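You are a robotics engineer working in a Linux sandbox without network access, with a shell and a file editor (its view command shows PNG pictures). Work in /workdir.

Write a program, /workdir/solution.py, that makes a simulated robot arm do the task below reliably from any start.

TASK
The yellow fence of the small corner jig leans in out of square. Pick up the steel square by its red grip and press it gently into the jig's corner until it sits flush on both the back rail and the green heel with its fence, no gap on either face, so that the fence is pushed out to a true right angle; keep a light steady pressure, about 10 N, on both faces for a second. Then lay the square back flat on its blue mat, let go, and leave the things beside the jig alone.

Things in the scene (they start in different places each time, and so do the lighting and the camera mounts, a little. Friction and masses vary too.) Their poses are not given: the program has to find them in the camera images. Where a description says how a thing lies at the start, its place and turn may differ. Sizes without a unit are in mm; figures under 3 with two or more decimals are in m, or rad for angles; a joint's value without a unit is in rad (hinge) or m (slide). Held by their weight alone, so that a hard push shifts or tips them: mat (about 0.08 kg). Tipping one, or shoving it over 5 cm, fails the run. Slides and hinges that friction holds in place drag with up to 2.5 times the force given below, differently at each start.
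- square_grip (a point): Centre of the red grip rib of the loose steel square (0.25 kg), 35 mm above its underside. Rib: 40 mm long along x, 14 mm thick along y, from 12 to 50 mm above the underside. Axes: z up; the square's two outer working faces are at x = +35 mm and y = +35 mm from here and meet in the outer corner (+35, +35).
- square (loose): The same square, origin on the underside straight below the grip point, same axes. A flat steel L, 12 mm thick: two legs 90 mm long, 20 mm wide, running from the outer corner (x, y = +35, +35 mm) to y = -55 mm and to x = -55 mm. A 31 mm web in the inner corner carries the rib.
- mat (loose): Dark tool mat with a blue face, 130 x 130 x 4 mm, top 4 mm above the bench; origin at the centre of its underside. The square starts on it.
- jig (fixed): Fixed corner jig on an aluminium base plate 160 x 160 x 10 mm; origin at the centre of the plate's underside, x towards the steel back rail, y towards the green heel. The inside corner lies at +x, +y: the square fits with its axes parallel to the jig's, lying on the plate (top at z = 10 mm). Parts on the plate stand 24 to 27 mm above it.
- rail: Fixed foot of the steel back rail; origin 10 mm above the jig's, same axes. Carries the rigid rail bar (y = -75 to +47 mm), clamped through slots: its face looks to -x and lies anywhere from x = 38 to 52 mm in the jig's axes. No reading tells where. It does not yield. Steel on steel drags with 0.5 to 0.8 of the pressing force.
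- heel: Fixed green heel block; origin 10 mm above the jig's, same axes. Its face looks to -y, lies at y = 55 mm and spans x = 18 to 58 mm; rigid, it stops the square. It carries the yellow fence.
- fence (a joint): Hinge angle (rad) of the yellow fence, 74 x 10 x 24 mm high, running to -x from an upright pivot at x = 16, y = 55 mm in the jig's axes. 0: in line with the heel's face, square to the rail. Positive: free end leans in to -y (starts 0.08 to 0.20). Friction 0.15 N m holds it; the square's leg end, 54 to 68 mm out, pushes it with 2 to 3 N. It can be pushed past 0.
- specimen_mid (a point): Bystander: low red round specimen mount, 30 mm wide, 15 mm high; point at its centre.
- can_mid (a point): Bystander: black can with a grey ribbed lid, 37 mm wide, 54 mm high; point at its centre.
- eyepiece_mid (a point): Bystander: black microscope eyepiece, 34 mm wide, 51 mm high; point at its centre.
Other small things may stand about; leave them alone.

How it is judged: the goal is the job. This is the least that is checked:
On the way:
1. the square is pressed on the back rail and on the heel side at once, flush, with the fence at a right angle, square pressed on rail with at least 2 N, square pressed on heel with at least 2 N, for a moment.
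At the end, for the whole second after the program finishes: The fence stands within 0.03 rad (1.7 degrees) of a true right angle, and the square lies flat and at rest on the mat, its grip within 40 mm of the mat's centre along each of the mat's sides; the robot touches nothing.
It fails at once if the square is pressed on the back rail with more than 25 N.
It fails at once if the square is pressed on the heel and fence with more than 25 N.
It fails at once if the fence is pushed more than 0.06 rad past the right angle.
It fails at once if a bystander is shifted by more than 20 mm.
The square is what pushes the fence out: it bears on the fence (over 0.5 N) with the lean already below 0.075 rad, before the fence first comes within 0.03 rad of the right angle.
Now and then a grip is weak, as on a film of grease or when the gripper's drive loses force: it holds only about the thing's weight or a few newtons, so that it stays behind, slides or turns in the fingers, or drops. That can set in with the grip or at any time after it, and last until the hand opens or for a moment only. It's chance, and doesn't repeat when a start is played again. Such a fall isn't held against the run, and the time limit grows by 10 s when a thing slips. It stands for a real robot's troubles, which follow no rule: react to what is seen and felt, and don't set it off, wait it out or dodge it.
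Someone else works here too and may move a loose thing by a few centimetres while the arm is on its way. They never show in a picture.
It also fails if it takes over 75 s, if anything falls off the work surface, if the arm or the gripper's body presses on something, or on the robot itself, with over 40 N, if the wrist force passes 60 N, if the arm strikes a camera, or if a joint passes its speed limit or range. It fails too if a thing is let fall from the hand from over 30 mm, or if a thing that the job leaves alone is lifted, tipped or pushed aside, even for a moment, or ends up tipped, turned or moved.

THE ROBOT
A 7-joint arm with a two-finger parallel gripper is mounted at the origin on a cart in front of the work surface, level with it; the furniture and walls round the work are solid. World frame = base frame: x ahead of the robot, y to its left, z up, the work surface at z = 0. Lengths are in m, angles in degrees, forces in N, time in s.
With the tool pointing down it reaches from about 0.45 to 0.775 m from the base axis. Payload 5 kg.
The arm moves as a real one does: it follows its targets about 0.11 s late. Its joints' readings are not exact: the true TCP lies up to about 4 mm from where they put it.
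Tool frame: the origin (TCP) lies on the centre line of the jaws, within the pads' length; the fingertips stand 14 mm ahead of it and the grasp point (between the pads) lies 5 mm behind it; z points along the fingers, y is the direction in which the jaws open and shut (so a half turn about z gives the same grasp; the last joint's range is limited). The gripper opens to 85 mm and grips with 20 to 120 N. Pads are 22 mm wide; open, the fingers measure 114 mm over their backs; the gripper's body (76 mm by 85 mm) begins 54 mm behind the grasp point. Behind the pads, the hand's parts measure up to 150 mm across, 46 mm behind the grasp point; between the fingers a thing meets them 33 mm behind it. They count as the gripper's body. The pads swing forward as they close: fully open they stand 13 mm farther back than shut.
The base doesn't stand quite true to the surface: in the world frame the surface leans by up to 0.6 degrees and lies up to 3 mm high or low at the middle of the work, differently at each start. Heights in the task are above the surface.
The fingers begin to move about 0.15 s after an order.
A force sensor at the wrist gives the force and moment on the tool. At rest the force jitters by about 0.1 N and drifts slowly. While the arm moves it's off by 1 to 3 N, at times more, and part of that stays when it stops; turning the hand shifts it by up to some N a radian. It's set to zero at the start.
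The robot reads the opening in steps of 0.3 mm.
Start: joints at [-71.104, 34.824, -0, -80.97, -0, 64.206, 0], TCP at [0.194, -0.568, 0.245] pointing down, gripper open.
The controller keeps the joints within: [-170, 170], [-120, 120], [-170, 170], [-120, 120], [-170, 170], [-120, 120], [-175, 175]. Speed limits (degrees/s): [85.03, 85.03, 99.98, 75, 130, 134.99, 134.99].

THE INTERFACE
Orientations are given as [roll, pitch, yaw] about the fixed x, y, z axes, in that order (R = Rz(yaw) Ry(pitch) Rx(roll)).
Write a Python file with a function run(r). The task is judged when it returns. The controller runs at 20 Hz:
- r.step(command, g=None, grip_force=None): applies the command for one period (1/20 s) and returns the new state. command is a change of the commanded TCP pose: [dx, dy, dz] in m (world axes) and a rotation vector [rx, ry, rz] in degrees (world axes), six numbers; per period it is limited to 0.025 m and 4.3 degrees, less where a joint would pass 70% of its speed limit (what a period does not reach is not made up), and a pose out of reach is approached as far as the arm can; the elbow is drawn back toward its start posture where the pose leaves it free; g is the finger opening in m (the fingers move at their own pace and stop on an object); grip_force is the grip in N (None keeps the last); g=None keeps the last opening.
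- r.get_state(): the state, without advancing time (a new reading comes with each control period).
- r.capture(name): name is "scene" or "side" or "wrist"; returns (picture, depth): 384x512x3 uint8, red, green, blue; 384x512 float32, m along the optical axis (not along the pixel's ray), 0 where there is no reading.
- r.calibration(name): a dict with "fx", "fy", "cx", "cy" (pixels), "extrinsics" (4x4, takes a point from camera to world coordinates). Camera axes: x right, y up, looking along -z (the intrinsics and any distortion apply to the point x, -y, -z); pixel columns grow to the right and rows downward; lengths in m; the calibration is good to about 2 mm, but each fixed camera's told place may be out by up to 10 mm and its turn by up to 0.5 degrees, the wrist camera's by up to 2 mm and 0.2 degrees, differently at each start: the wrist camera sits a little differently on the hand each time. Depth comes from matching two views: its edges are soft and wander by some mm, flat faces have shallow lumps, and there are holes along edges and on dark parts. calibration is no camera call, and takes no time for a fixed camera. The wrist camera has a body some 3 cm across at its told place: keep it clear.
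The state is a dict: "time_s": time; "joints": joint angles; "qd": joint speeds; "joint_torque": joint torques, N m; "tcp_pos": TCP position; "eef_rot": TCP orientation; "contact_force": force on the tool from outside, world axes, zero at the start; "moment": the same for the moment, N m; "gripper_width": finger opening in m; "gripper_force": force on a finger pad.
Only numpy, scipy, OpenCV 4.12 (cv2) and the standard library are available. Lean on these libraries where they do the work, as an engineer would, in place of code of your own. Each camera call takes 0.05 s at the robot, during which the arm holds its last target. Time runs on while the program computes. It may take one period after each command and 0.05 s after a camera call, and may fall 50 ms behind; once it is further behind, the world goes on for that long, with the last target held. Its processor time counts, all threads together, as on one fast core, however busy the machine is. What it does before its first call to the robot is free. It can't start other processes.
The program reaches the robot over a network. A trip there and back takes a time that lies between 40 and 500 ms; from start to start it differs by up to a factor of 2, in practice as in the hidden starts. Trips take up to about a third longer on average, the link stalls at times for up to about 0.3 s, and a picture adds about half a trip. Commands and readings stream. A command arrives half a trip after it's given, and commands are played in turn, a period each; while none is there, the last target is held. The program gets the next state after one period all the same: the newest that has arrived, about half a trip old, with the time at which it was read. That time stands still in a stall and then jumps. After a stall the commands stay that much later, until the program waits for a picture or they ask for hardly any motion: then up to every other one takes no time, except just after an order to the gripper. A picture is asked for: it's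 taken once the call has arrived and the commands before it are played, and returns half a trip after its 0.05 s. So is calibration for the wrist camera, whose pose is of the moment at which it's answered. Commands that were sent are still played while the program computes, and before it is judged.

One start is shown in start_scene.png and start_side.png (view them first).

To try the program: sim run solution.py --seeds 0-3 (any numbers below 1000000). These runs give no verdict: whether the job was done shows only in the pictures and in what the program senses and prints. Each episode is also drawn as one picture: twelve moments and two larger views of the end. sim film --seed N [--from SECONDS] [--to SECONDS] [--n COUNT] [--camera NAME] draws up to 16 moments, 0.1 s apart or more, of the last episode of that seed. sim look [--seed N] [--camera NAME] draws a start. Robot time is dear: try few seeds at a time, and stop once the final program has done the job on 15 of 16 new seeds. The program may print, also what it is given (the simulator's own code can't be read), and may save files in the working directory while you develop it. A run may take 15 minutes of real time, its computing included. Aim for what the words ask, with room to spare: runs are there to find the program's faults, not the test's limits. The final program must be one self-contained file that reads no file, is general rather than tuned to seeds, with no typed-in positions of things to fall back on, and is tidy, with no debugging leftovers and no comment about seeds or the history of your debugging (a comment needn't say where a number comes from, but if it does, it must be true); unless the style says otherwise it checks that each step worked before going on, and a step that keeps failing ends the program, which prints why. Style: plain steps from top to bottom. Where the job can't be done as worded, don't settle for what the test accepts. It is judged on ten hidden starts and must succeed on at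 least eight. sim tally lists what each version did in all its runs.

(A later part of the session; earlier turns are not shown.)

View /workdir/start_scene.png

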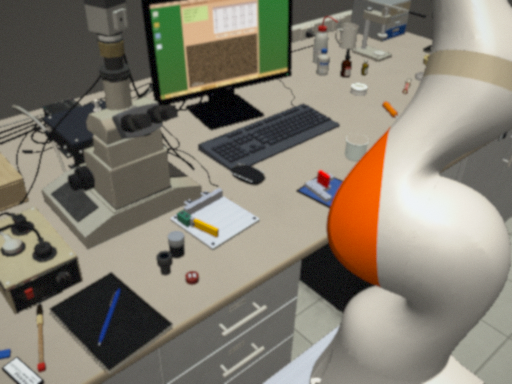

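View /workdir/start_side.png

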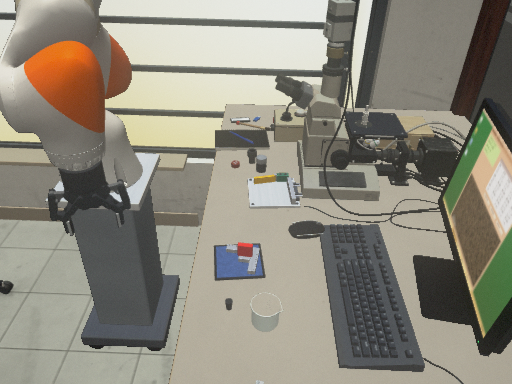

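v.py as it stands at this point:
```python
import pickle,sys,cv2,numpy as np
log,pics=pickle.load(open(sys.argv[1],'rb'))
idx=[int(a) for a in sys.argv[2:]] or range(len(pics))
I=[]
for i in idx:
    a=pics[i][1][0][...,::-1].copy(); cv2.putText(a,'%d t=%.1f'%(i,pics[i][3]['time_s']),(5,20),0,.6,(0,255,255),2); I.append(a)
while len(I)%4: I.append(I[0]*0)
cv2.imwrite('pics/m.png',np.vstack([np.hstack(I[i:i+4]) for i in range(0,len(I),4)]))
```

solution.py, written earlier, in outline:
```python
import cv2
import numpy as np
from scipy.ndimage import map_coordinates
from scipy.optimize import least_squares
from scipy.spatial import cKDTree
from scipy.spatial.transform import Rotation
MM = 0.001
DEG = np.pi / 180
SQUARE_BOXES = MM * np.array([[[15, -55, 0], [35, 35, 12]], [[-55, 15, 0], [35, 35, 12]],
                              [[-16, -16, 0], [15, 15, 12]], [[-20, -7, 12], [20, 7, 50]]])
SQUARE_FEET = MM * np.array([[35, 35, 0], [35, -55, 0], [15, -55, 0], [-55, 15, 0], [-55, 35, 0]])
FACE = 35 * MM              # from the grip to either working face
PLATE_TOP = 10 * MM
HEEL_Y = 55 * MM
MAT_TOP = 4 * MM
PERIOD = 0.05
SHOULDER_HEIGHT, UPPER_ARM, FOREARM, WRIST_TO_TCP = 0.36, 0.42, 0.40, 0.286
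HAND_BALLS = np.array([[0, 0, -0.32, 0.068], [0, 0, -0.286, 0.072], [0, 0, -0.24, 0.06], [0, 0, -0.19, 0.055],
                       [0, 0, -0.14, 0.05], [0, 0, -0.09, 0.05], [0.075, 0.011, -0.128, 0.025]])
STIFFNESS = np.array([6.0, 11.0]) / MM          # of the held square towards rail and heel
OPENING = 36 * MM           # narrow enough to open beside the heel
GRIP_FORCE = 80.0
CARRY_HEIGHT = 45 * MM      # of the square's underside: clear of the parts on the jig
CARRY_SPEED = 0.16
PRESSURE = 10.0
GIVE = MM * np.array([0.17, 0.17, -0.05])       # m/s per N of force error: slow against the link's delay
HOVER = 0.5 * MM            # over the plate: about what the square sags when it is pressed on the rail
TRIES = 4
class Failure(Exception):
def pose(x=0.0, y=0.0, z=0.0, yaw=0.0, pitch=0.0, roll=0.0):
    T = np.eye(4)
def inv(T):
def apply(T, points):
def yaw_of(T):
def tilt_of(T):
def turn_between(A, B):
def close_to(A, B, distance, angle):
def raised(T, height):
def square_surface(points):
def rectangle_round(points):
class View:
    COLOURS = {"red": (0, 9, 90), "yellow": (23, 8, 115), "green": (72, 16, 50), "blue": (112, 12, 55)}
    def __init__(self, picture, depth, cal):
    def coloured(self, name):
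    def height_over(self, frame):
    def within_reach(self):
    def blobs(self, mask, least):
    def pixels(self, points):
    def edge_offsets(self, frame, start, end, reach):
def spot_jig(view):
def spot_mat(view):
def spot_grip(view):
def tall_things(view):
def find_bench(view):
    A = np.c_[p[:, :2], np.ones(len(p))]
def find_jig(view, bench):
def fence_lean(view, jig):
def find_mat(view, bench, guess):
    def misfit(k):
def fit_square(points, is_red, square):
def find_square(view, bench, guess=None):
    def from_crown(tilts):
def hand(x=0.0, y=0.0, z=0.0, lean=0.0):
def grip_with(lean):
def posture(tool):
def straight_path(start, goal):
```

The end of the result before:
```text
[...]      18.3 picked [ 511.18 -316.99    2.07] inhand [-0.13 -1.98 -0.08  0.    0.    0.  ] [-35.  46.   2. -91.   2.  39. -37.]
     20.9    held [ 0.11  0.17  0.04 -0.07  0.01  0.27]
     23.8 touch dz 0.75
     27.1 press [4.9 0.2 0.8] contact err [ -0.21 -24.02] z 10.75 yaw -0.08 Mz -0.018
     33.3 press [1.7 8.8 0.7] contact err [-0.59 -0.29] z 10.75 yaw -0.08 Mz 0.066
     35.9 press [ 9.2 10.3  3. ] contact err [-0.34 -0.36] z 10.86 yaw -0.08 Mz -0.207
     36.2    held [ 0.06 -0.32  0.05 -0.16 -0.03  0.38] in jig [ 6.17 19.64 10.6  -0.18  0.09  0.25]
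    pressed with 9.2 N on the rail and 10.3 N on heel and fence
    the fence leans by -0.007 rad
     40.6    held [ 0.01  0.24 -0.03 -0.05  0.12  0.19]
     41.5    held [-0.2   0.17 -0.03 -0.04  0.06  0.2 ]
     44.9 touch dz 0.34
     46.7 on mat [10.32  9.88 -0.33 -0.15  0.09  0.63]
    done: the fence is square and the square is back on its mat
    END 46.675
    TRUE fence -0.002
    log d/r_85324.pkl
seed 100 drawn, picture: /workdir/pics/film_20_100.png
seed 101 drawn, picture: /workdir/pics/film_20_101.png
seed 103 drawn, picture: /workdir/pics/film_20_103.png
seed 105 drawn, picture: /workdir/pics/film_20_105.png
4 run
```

```bash
cd /workdir; python3 -c "
from solution import *
import pickle
np.set_printoptions(suppress=True,precision=1,linewidth=200)
log,pics=pickle.load(open('d/r_73607.pkl','rb'))
lim=np.array([85,85,100,75,130,135,135])
for c,k,s in log:
  if (abs(s['qd'])/lim).max()>.45 or 18<s['time_s']<21: print(round(s['time_s'],2),s['tcp_pos']*1e3,s['joints'],(abs(s['qd'])/lim).max().round(2),s['contact_force'],round(s['gripper_width']*1e3,1),round(s['gripper_force']),k)
log,pics=pickle.load(open('d/r_52320.pkl','rb'))
print([s['joints'] for c,k,s in log if 25<s['time_s']<25.1])
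v=View(*pics[0][1],pics[0][2])
m=np.dstack([v.coloured('blue'),v.coloured('green')|v.coloured('yellow'),v.coloured('red')|v.coloured('yellow')])*255
cv2.imwrite('pics/z.png',cv2.resize(np.hstack([v.picture[100:340,150:400,::-1],m[100:340,150:400],np.dstack([v.saturation]*3)[100:340,150:400]]).astype('u1'),None,fx=2.5,fy=2.5,interpolation=0))
print(v.hue[255:275:3,225:275:5],v.saturation[255:275:3,225:275:5])
"; python3 v.py d/r_73607.pkl 4 5 6 7 8 9 10 11 12 13 14 15
```

View /workdir/pics/z.png

View /workdir/pics/m.png

```text
14.43 [ 584.4 -103.2   99.9] [  -9.4   38.8   -1.6 -103.1    6.4   21.2  -10.7] 0.53 [ 1.4  0.3 -0.7] 35.9 0 {}
14.48 [ 578.5 -103.2  102.7] [  -9.4   38.7   -1.8 -101.9    5.8   25.1  -11. ] 0.62 [ 0.1 -0.5  0.2] 35.9 0 {}
14.53 [ 573.2 -103.2  105.5] [  -9.4   38.7   -1.9 -100.7    5.2   28.7  -11.2] 0.64 [0.6 0.2 0.8] 35.9 0 {}
14.58 [ 565.4 -103.3  109.5] [ -9.4  38.8  -2.1 -99.    4.4  33.7 -11.6] 0.62 [1.2 0.5 0.2] 35.9 0 {}
14.63 [ 559.2 -103.3  112.8] [ -9.3  38.9  -2.2 -97.6   3.7  37.6 -11.8] 0.54 [1.2 0.9 0.1] 35.9 0 {}
15.68 [ 558.3 -107.3  112.2] [-10.4  39.2  -1.3 -97.2   2.9  38.3 -12.7] 0.53 [1.  1.3 0.8] 35.9 0 {}
15.73 [ 564.6 -109.3  108.2] [-11.1  39.1  -0.8 -98.5   3.4  34.4 -13.1] 0.61 [0.9 1.  1.6] 35.9 0 {}
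15.78 [ 571.4 -111.5  104. ] [-11.8  39.1  -0.2 -99.8   4.   30.1 -13.6] 0.65 [ 0.7  0.1 -0.9] 35.9 0 {}
15.83 [ 577.6 -113.6  100. ] [ -12.6   39.3    0.4 -101.1    4.6   26.   -14.1] 0.58 [-0.8 -0.3  0.4] 35.9 0 {}
15.88 [ 583.3 -115.4   96.5] [ -13.3   39.5    1.1 -102.2    5.2   22.2  -14.6] 0.53 [ 0.7  1.5 -0. ] 35.9 0 {}
18.02 [ 595.5 -119.1   43.6] [ -16.1   45.7    4.1 -104.     4.3    8.9  -14.6] 0.01 [0.7 1.  0.4] 26.7 0 {'g': np.float64(0.007972222222222224), 'grip_force': 80.0}
18.07 [ 595.5 -119.1   43.6] [ -16.1   45.7    4.1 -104.     4.2    8.9  -14.5] 0.01 [0.7 0.8 0.5] 22.7 0 {'g': np.float64(0.003986111111111114), 'grip_force': 80.0}
18.12 [ 595.5 -119.    43.6] [ -16.1   45.7    4.2 -104.     4.2    8.9  -14.5] 0.01 [0.6 0.9 0.4] 18.7 0 {'g': np.float64(0.0), 'grip_force': 80.0}
18.17 [ 595.5 -119.1   43.6] [ -16.1   45.7    4.2 -104.     4.1    8.9  -14.4] 0.01 [0.7 0.9 0.5] 15.5 0 {}
18.23 [ 595.6 -119.1   43.8] [ -16.1   45.7    4.2 -104.     4.1    8.9  -14.4] 0.01 [1.8 0.8 2.9] 12.9 78 {}
18.27 [ 595.7 -119.1   43.8] [ -16.1   45.7    4.2 -104.     4.     8.9  -14.4] 0.01 [0.5 1.1 4.5] 12.9 78 {}
18.32 [ 595.6 -119.1   43.8] [ -16.1   45.7    4.2 -104.     4.     8.9  -14.3] 0.01 [0.7 1.  4.2] 12.9 78 {}
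18.38 [ 595.7 -119.1   43.8] [ -16.1   45.7    4.2 -104.     4.     8.9  -14.3] 0.01 [0.6 1.1 4.2] 12.9 78 {}
18.43 [ 595.7 -119.1   43.8] [ -16.1   45.7    4.2 -104.     3.9    8.9  -14.3] 0.01 [0.7 1.1 4.2] 12.9 78 {}
18.48 [ 595.7 -119.1   43.8] [ -16.1   45.7    4.2 -104.     3.9    8.9  -14.2] 0.01 [0.7 1.1 4.2] 12.9 78 {}
18.52 [ 595.6 -119.1   43.8] [ -16.1   45.7    4.2 -104.     3.8    8.9  -14.2] 0.01 [0.6 1.2 4.2] 12.9 78 {}
18.57 [ 595.7 -119.1   43.8] [ -16.1   45.7    4.2 -104.     3.8    8.9  -14.2] 0.01 [1.6 0.8 2.3] 12.9 78 {}
18.62 [ 595.6 -119.    43.9] [ -16.1   45.7    4.3 -104.     3.8    8.9  -14.1] 0.01 [ 0.6  0.9 -1.7] 12.9 78 {}
18.68 [ 595.3 -119.    44.2] [ -16.1   45.6    4.3 -104.     3.7    9.   -14.1] 0.02 [ 0.7  0.8 -2.7] 12.9 78 {}
18.73 [ 595.3 -119.    45.4] [ -16.1   45.5    4.3 -104.1    3.7    9.1  -14. ] 0.05 [ 0.6  0.9 -2.5] 12.9 78 {}
18.77 [ 595.3 -119.    47.6] [ -16.1   45.2    4.3 -104.1    3.7    9.3  -14. ] 0.08 [-0.   0.9 -2.9] 12.9 78 {}
18.82 [ 595.2 -119.    50.6] [ -16.1   44.8    4.2 -104.1    3.7    9.7  -13.9] 0.1 [ 0.5  0.8 -2.4] 12.9 78 {}
18.88 [ 595.2 -119.1   54.4] [ -16.1   44.4    4.2 -104.2    3.6   10.1  -13.9] 0.12 [ 0.5  1.2 -2.4] 12.9 78 {}
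18.93 [ 595.3 -119.1   58.7] [ -16.1   43.9    4.2 -104.3    3.6   10.5  -13.8] 0.12 [-0.1  0.6 -2.2] 12.9 78 {}
18.97 [ 595.4 -119.1   62.4] [ -16.1   43.4    4.2 -104.3    3.6   10.9  -13.8] 0.12 [ 0.3  1.1 -1.3] 12.9 78 {}
19.02 [ 595.4 -119.1   67.4] [ -16.1   42.8    4.2 -104.3    3.6   11.4  -13.7] 0.12 [ 0.3  0.5 -1. ] 12.9 78 {}
19.07 [ 595.4 -119.1   71.4] [ -16.1   42.4    4.2 -104.4    3.6   11.8  -13.6] 0.1 [ 0.3  0.6 -1.3] 12.9 78 {}
19.12 [ 595.4 -119.    74.6] [ -16.1   42.     4.2 -104.4    3.5   12.2  -13.6] 0.08 [ 0.3  0.8 -1.2] 12.9 78 {}
19.17 [ 595.5 -119.    76.6] [ -16.1   41.8    4.2 -104.4    3.5   12.4  -13.5] 0.05 [ 0.8  1.3 -1.3] 12.9 78 {}
19.23 [ 595.5 -119.    78.3] [ -16.1   41.6    4.2 -104.4    3.5   12.6  -13.5] 0.03 [ 0.7  1.1 -1.7] 12.9 78 {}
19.27 [ 595.5 -119.1   79. ] [ -16.1   41.5    4.2 -104.4    3.5   12.7  -13.5] 0.01 [ 0.7  0.8 -1.8] 12.9 78 {}
19.32 [ 595.4 -119.1   79.2] [ -16.1   41.5    4.2 -104.4    3.5   12.7  -13.5] 0.0 [ 0.7  0.8 -2. ] 12.9 78 {}
19.62 [ 595.4 -119.    79.2] [ -16.1   41.5    4.2 -104.4    3.4   12.7  -13.4] 0.0 [ 0.6  0.9 -2.1] 12.9 78 {}
19.67 [ 595.3 -119.    79.2] [ -16.1   41.5    4.2 -104.4    3.4   12.7  -13.4] 0.0 [ 0.6  1.  -2.1] 12.9 78 {}
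19.72 [ 595.3 -119.1   79.2] [ -16.1   41.5    4.2 -104.4    3.4   12.7  -13.4] 0.0 [ 0.7  0.9 -2.2] 12.9 78 {}
19.75 [ 595.4 -119.    79.3] [ -16.1   41.4    4.2 -104.4    3.4   12.7  -13.4] 0.0 [ 0.7  0.9 -2.2] 12.9 78 {}
19.81 [ 595.4 -118.9   79.3] [ -16.1   41.4    4.2 -104.4    3.4   12.7  -13.3] 0.02 [ 0.6  0.4 -2. ] 12.9 78 {}
19.86 [ 595.5 -118.4   79.3] [ -15.9   41.4    4.1 -104.5    3.4   12.7  -13.2] 0.06 [ 0.6  0.2 -1.8] 12.9 78 {}
19.92 [ 595.6 -117.    79.2] [ -15.5   41.4    3.8 -104.5    3.5   12.7  -12.8] 0.12 [ 0.4 -0.2 -1.7] 12.9 78 {}
19.96 [ 595.9 -115.2   79.2] [ -14.9   41.4    3.4 -104.5    3.6   12.6  -12.3] 0.18 [ 0.7 -0.5 -1.5] 12.9 78 {}
20.01 [ 596.3 -112.2   79.2] [ -14.    41.4    2.8 -104.6    3.8   12.5  -11.5] 0.24 [ 0.1 -0.  -1.2] 12.9 78 {}
20.07 [ 597.  -107.6   79.2] [ -12.7   41.3    2.  -104.6    4.    12.4  -10.4] 0.28 [ 0.9  1.1 -1.4] 12.9 78 {}
20.11 [ 597.5 -104.1   79.2] [ -11.7   41.3    1.3 -104.7    4.2   12.4   -9.5] 0.29 [ 0.3  1.6 -1.7] 12.9 78 {}
20.17 [598.3 -99.1  79.2] [ -10.3   41.2    0.4 -104.7    4.5   12.3   -8.3] 0.28 [-0.1  1.5 -2.2] 13.5 37 {}
20.22 [598.9 -95.2  79.3] [  -9.2   41.2   -0.3 -104.7    4.7   12.3   -7.3] 0.24 [ 0.8  1.5 -1.3] 13.8 22 {}
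20.26 [599.3 -92.5  79.2] [  -8.4   41.2   -0.8 -104.8    4.8   12.3   -6.6] 0.19 [ 1.3  2.2 -1.8] 12.6 82 {}
20.32 [599.7 -90.   79.3] [  -7.7   41.2   -1.3 -104.8    5.    12.3   -5.9] 0.11 [ 0.6  1.5 -1.8] 12.6 82 {}
20.37 [599.9 -88.8  79.3] [  -7.3   41.2   -1.5 -104.8    5.    12.3   -5.6] 0.06 [ 0.9  1.6 -2.1] 12.6 82 {}
20.42 [599.9 -88.2  79.3] [  -7.2   41.2   -1.6 -104.8    4.9   12.3   -5.4] 0.02 [ 0.6  1.2 -2.3] 12.6 82 {}
20.73 [600.  -88.   79.3] [  -7.2   41.2   -1.6 -104.8    4.7   12.2   -5. ] 0.0 [ 0.6  0.8 -1.9] 12.6 82 {}
20.77 [600.  -88.   79.3] [  -7.2   41.2   -1.6 -104.8    4.7   12.2   -5. ] 0.0 [ 0.6  0.8 -2.1] 12.6 82 {}
20.82 [600.  -88.   79.3] [  -7.2   41.2   -1.6 -104.8    4.7   12.2   -5. ] 0.01 [ 0.6  0.8 -1.9] 12.6 82 {}
20.88 [600.  -88.   79.3] [  -7.2   41.2   -1.5 -104.8    4.6   12.2   -5. ] 0.01 [ 0.6  0.9 -2. ] 12.6 82 {}
20.93 [600.  -88.   79.3] [  -7.2   41.2   -1.5 -104.8    4.6   12.2   -4.9] 0.01 [ 0.6  1.  -2. ] 12.6 82 {}
24.67 [590.9 -87.9  99. ] [  -8.9   39.     0.2 -103.1    1.2   20.1   -3.6] 0.49 [-0.3  1.3 -1.1] 35.9 0 {}
24.72 [585.4 -87.9 101.7] [  -9.3   38.9    0.6 -102.     0.9   23.8   -4.4] 0.6 [ 1.   0.5 -0.2] 35.9 0 {}
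24.77 [579.1 -87.9 104.9] [  -9.7   38.8    0.9 -100.6    0.6   28.    -5.2] 0.65 [2.5 0.9 0.8] 35.9 0 {}
24.82 [572.4 -88.  108.4] [-10.   38.9   1.1 -99.1   0.2  32.4  -6. ] 0.64 [ 2.   1.7 -0.1] 35.9 0 {}
24.86 [567.  -88.  111.2] [-10.1  39.    1.2 -97.9  -0.1  35.8  -6.6] 0.59 [ 1.2  0.9 -0. ] 35.9 0 {}
24.92 [560.3 -88.1 114.8] [-10.1  39.3   1.3 -96.3  -0.5  40.1  -7.3] 0.47 [1.7 1.1 2. ] 35.9 0 {}
25.87 [560.8 -88.  113.2] [-10.   39.3   1.1 -96.6  -0.2  39.4  -7.5] 0.51 [0.6 1.4 0.7] 35.9 0 {}
25.93 [567.7 -87.9 108.8] [ -9.9  39.1   1.  -98.2   0.2  34.9  -6.8] 0.62 [1.2 0.4 1.1] 35.9 0 {}
25.97 [573.  -88.  105.4] [ -9.8  39.1   0.9 -99.5   0.6  31.3  -6.3] 0.66 [1.  0.2 0.1] 35.9 0 {}
26.02 [579.5 -87.9 101.1] [  -9.6   39.1    0.7 -101.     0.9   26.8   -5.5] 0.66 [ 1.2  1.4 -0.1] 35.9 0 {}
26.02 [579.5 -87.9 101.1] [  -9.6   39.1    0.7 -101.     0.9   26.8   -5.5] 0.66 [ 1.2  1.4 -0.1] 35.9 0 {}
58.23 [ 509.4 -292.2   98.1] [ -40.6   38.8    9.7 -104.9    2.9   19.   -25.3] 0.45 [-0.3  0.2  0.7] 35.9 0 {}
58.28 [ 510.9 -280.5   99.4] [ -38.6   38.4    8.8 -104.9    2.6   20.3  -24.2] 0.47 [ 0.3  0.4 -0.4] 35.9 0 {}
58.33 [ 512.5 -268.3  100.7] [ -36.6   38.1    8.  -104.8    2.2   21.6  -23. ] 0.48 [0.6 1.2 0. ] 35.9 0 {}
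58.38 [ 514. -256.  102.] [ -34.6   37.8    7.2 -104.7    1.9   23.   -21.8] 0.47 [1.2 0.7 0.6] 35.9 0 {}
58.43 [ 515.6 -243.7  103.3] [ -32.6   37.5    6.5 -104.5    1.5   24.5  -20.6] 0.46 [0.1 0.5 1.3] 35.9 0 {}
[array([   6.4,   46. ,   -5.9, -107.9,    1.9,   -3.1,    7.1])]
[[ 21 168  17  11  17   5   5   4 170 114]
 [ 20 115 120 126 120   6   5   3  18 113]
 [ 20 113 115 116 117   4   9   8  30 114]
 [ 19 115 114 116 117  18  12   8   0 113]
 [ 15 111 115 115 115 118 117 115  30 115]
 [117 117 116 115 116 118 116 120  60 115]
 [113 116 116 117 116 113 117 111  45 112]] [[ 52  13  19  16  17 113 115 118   5  70]
 [ 54  59  29  11  11 110 113 117   9  75]
 [ 47  49  51  43  45  12  12  31   5  76]
 [ 42  59  49  46  43  10  22  18   2  74]
 [  6  56  47  44  46  39  21  14   2  71]
 [ 57  57  46  49  52  40  47  16   3  70]
 [ 62  51  47  48  45  46  52  22   3  74]]
```

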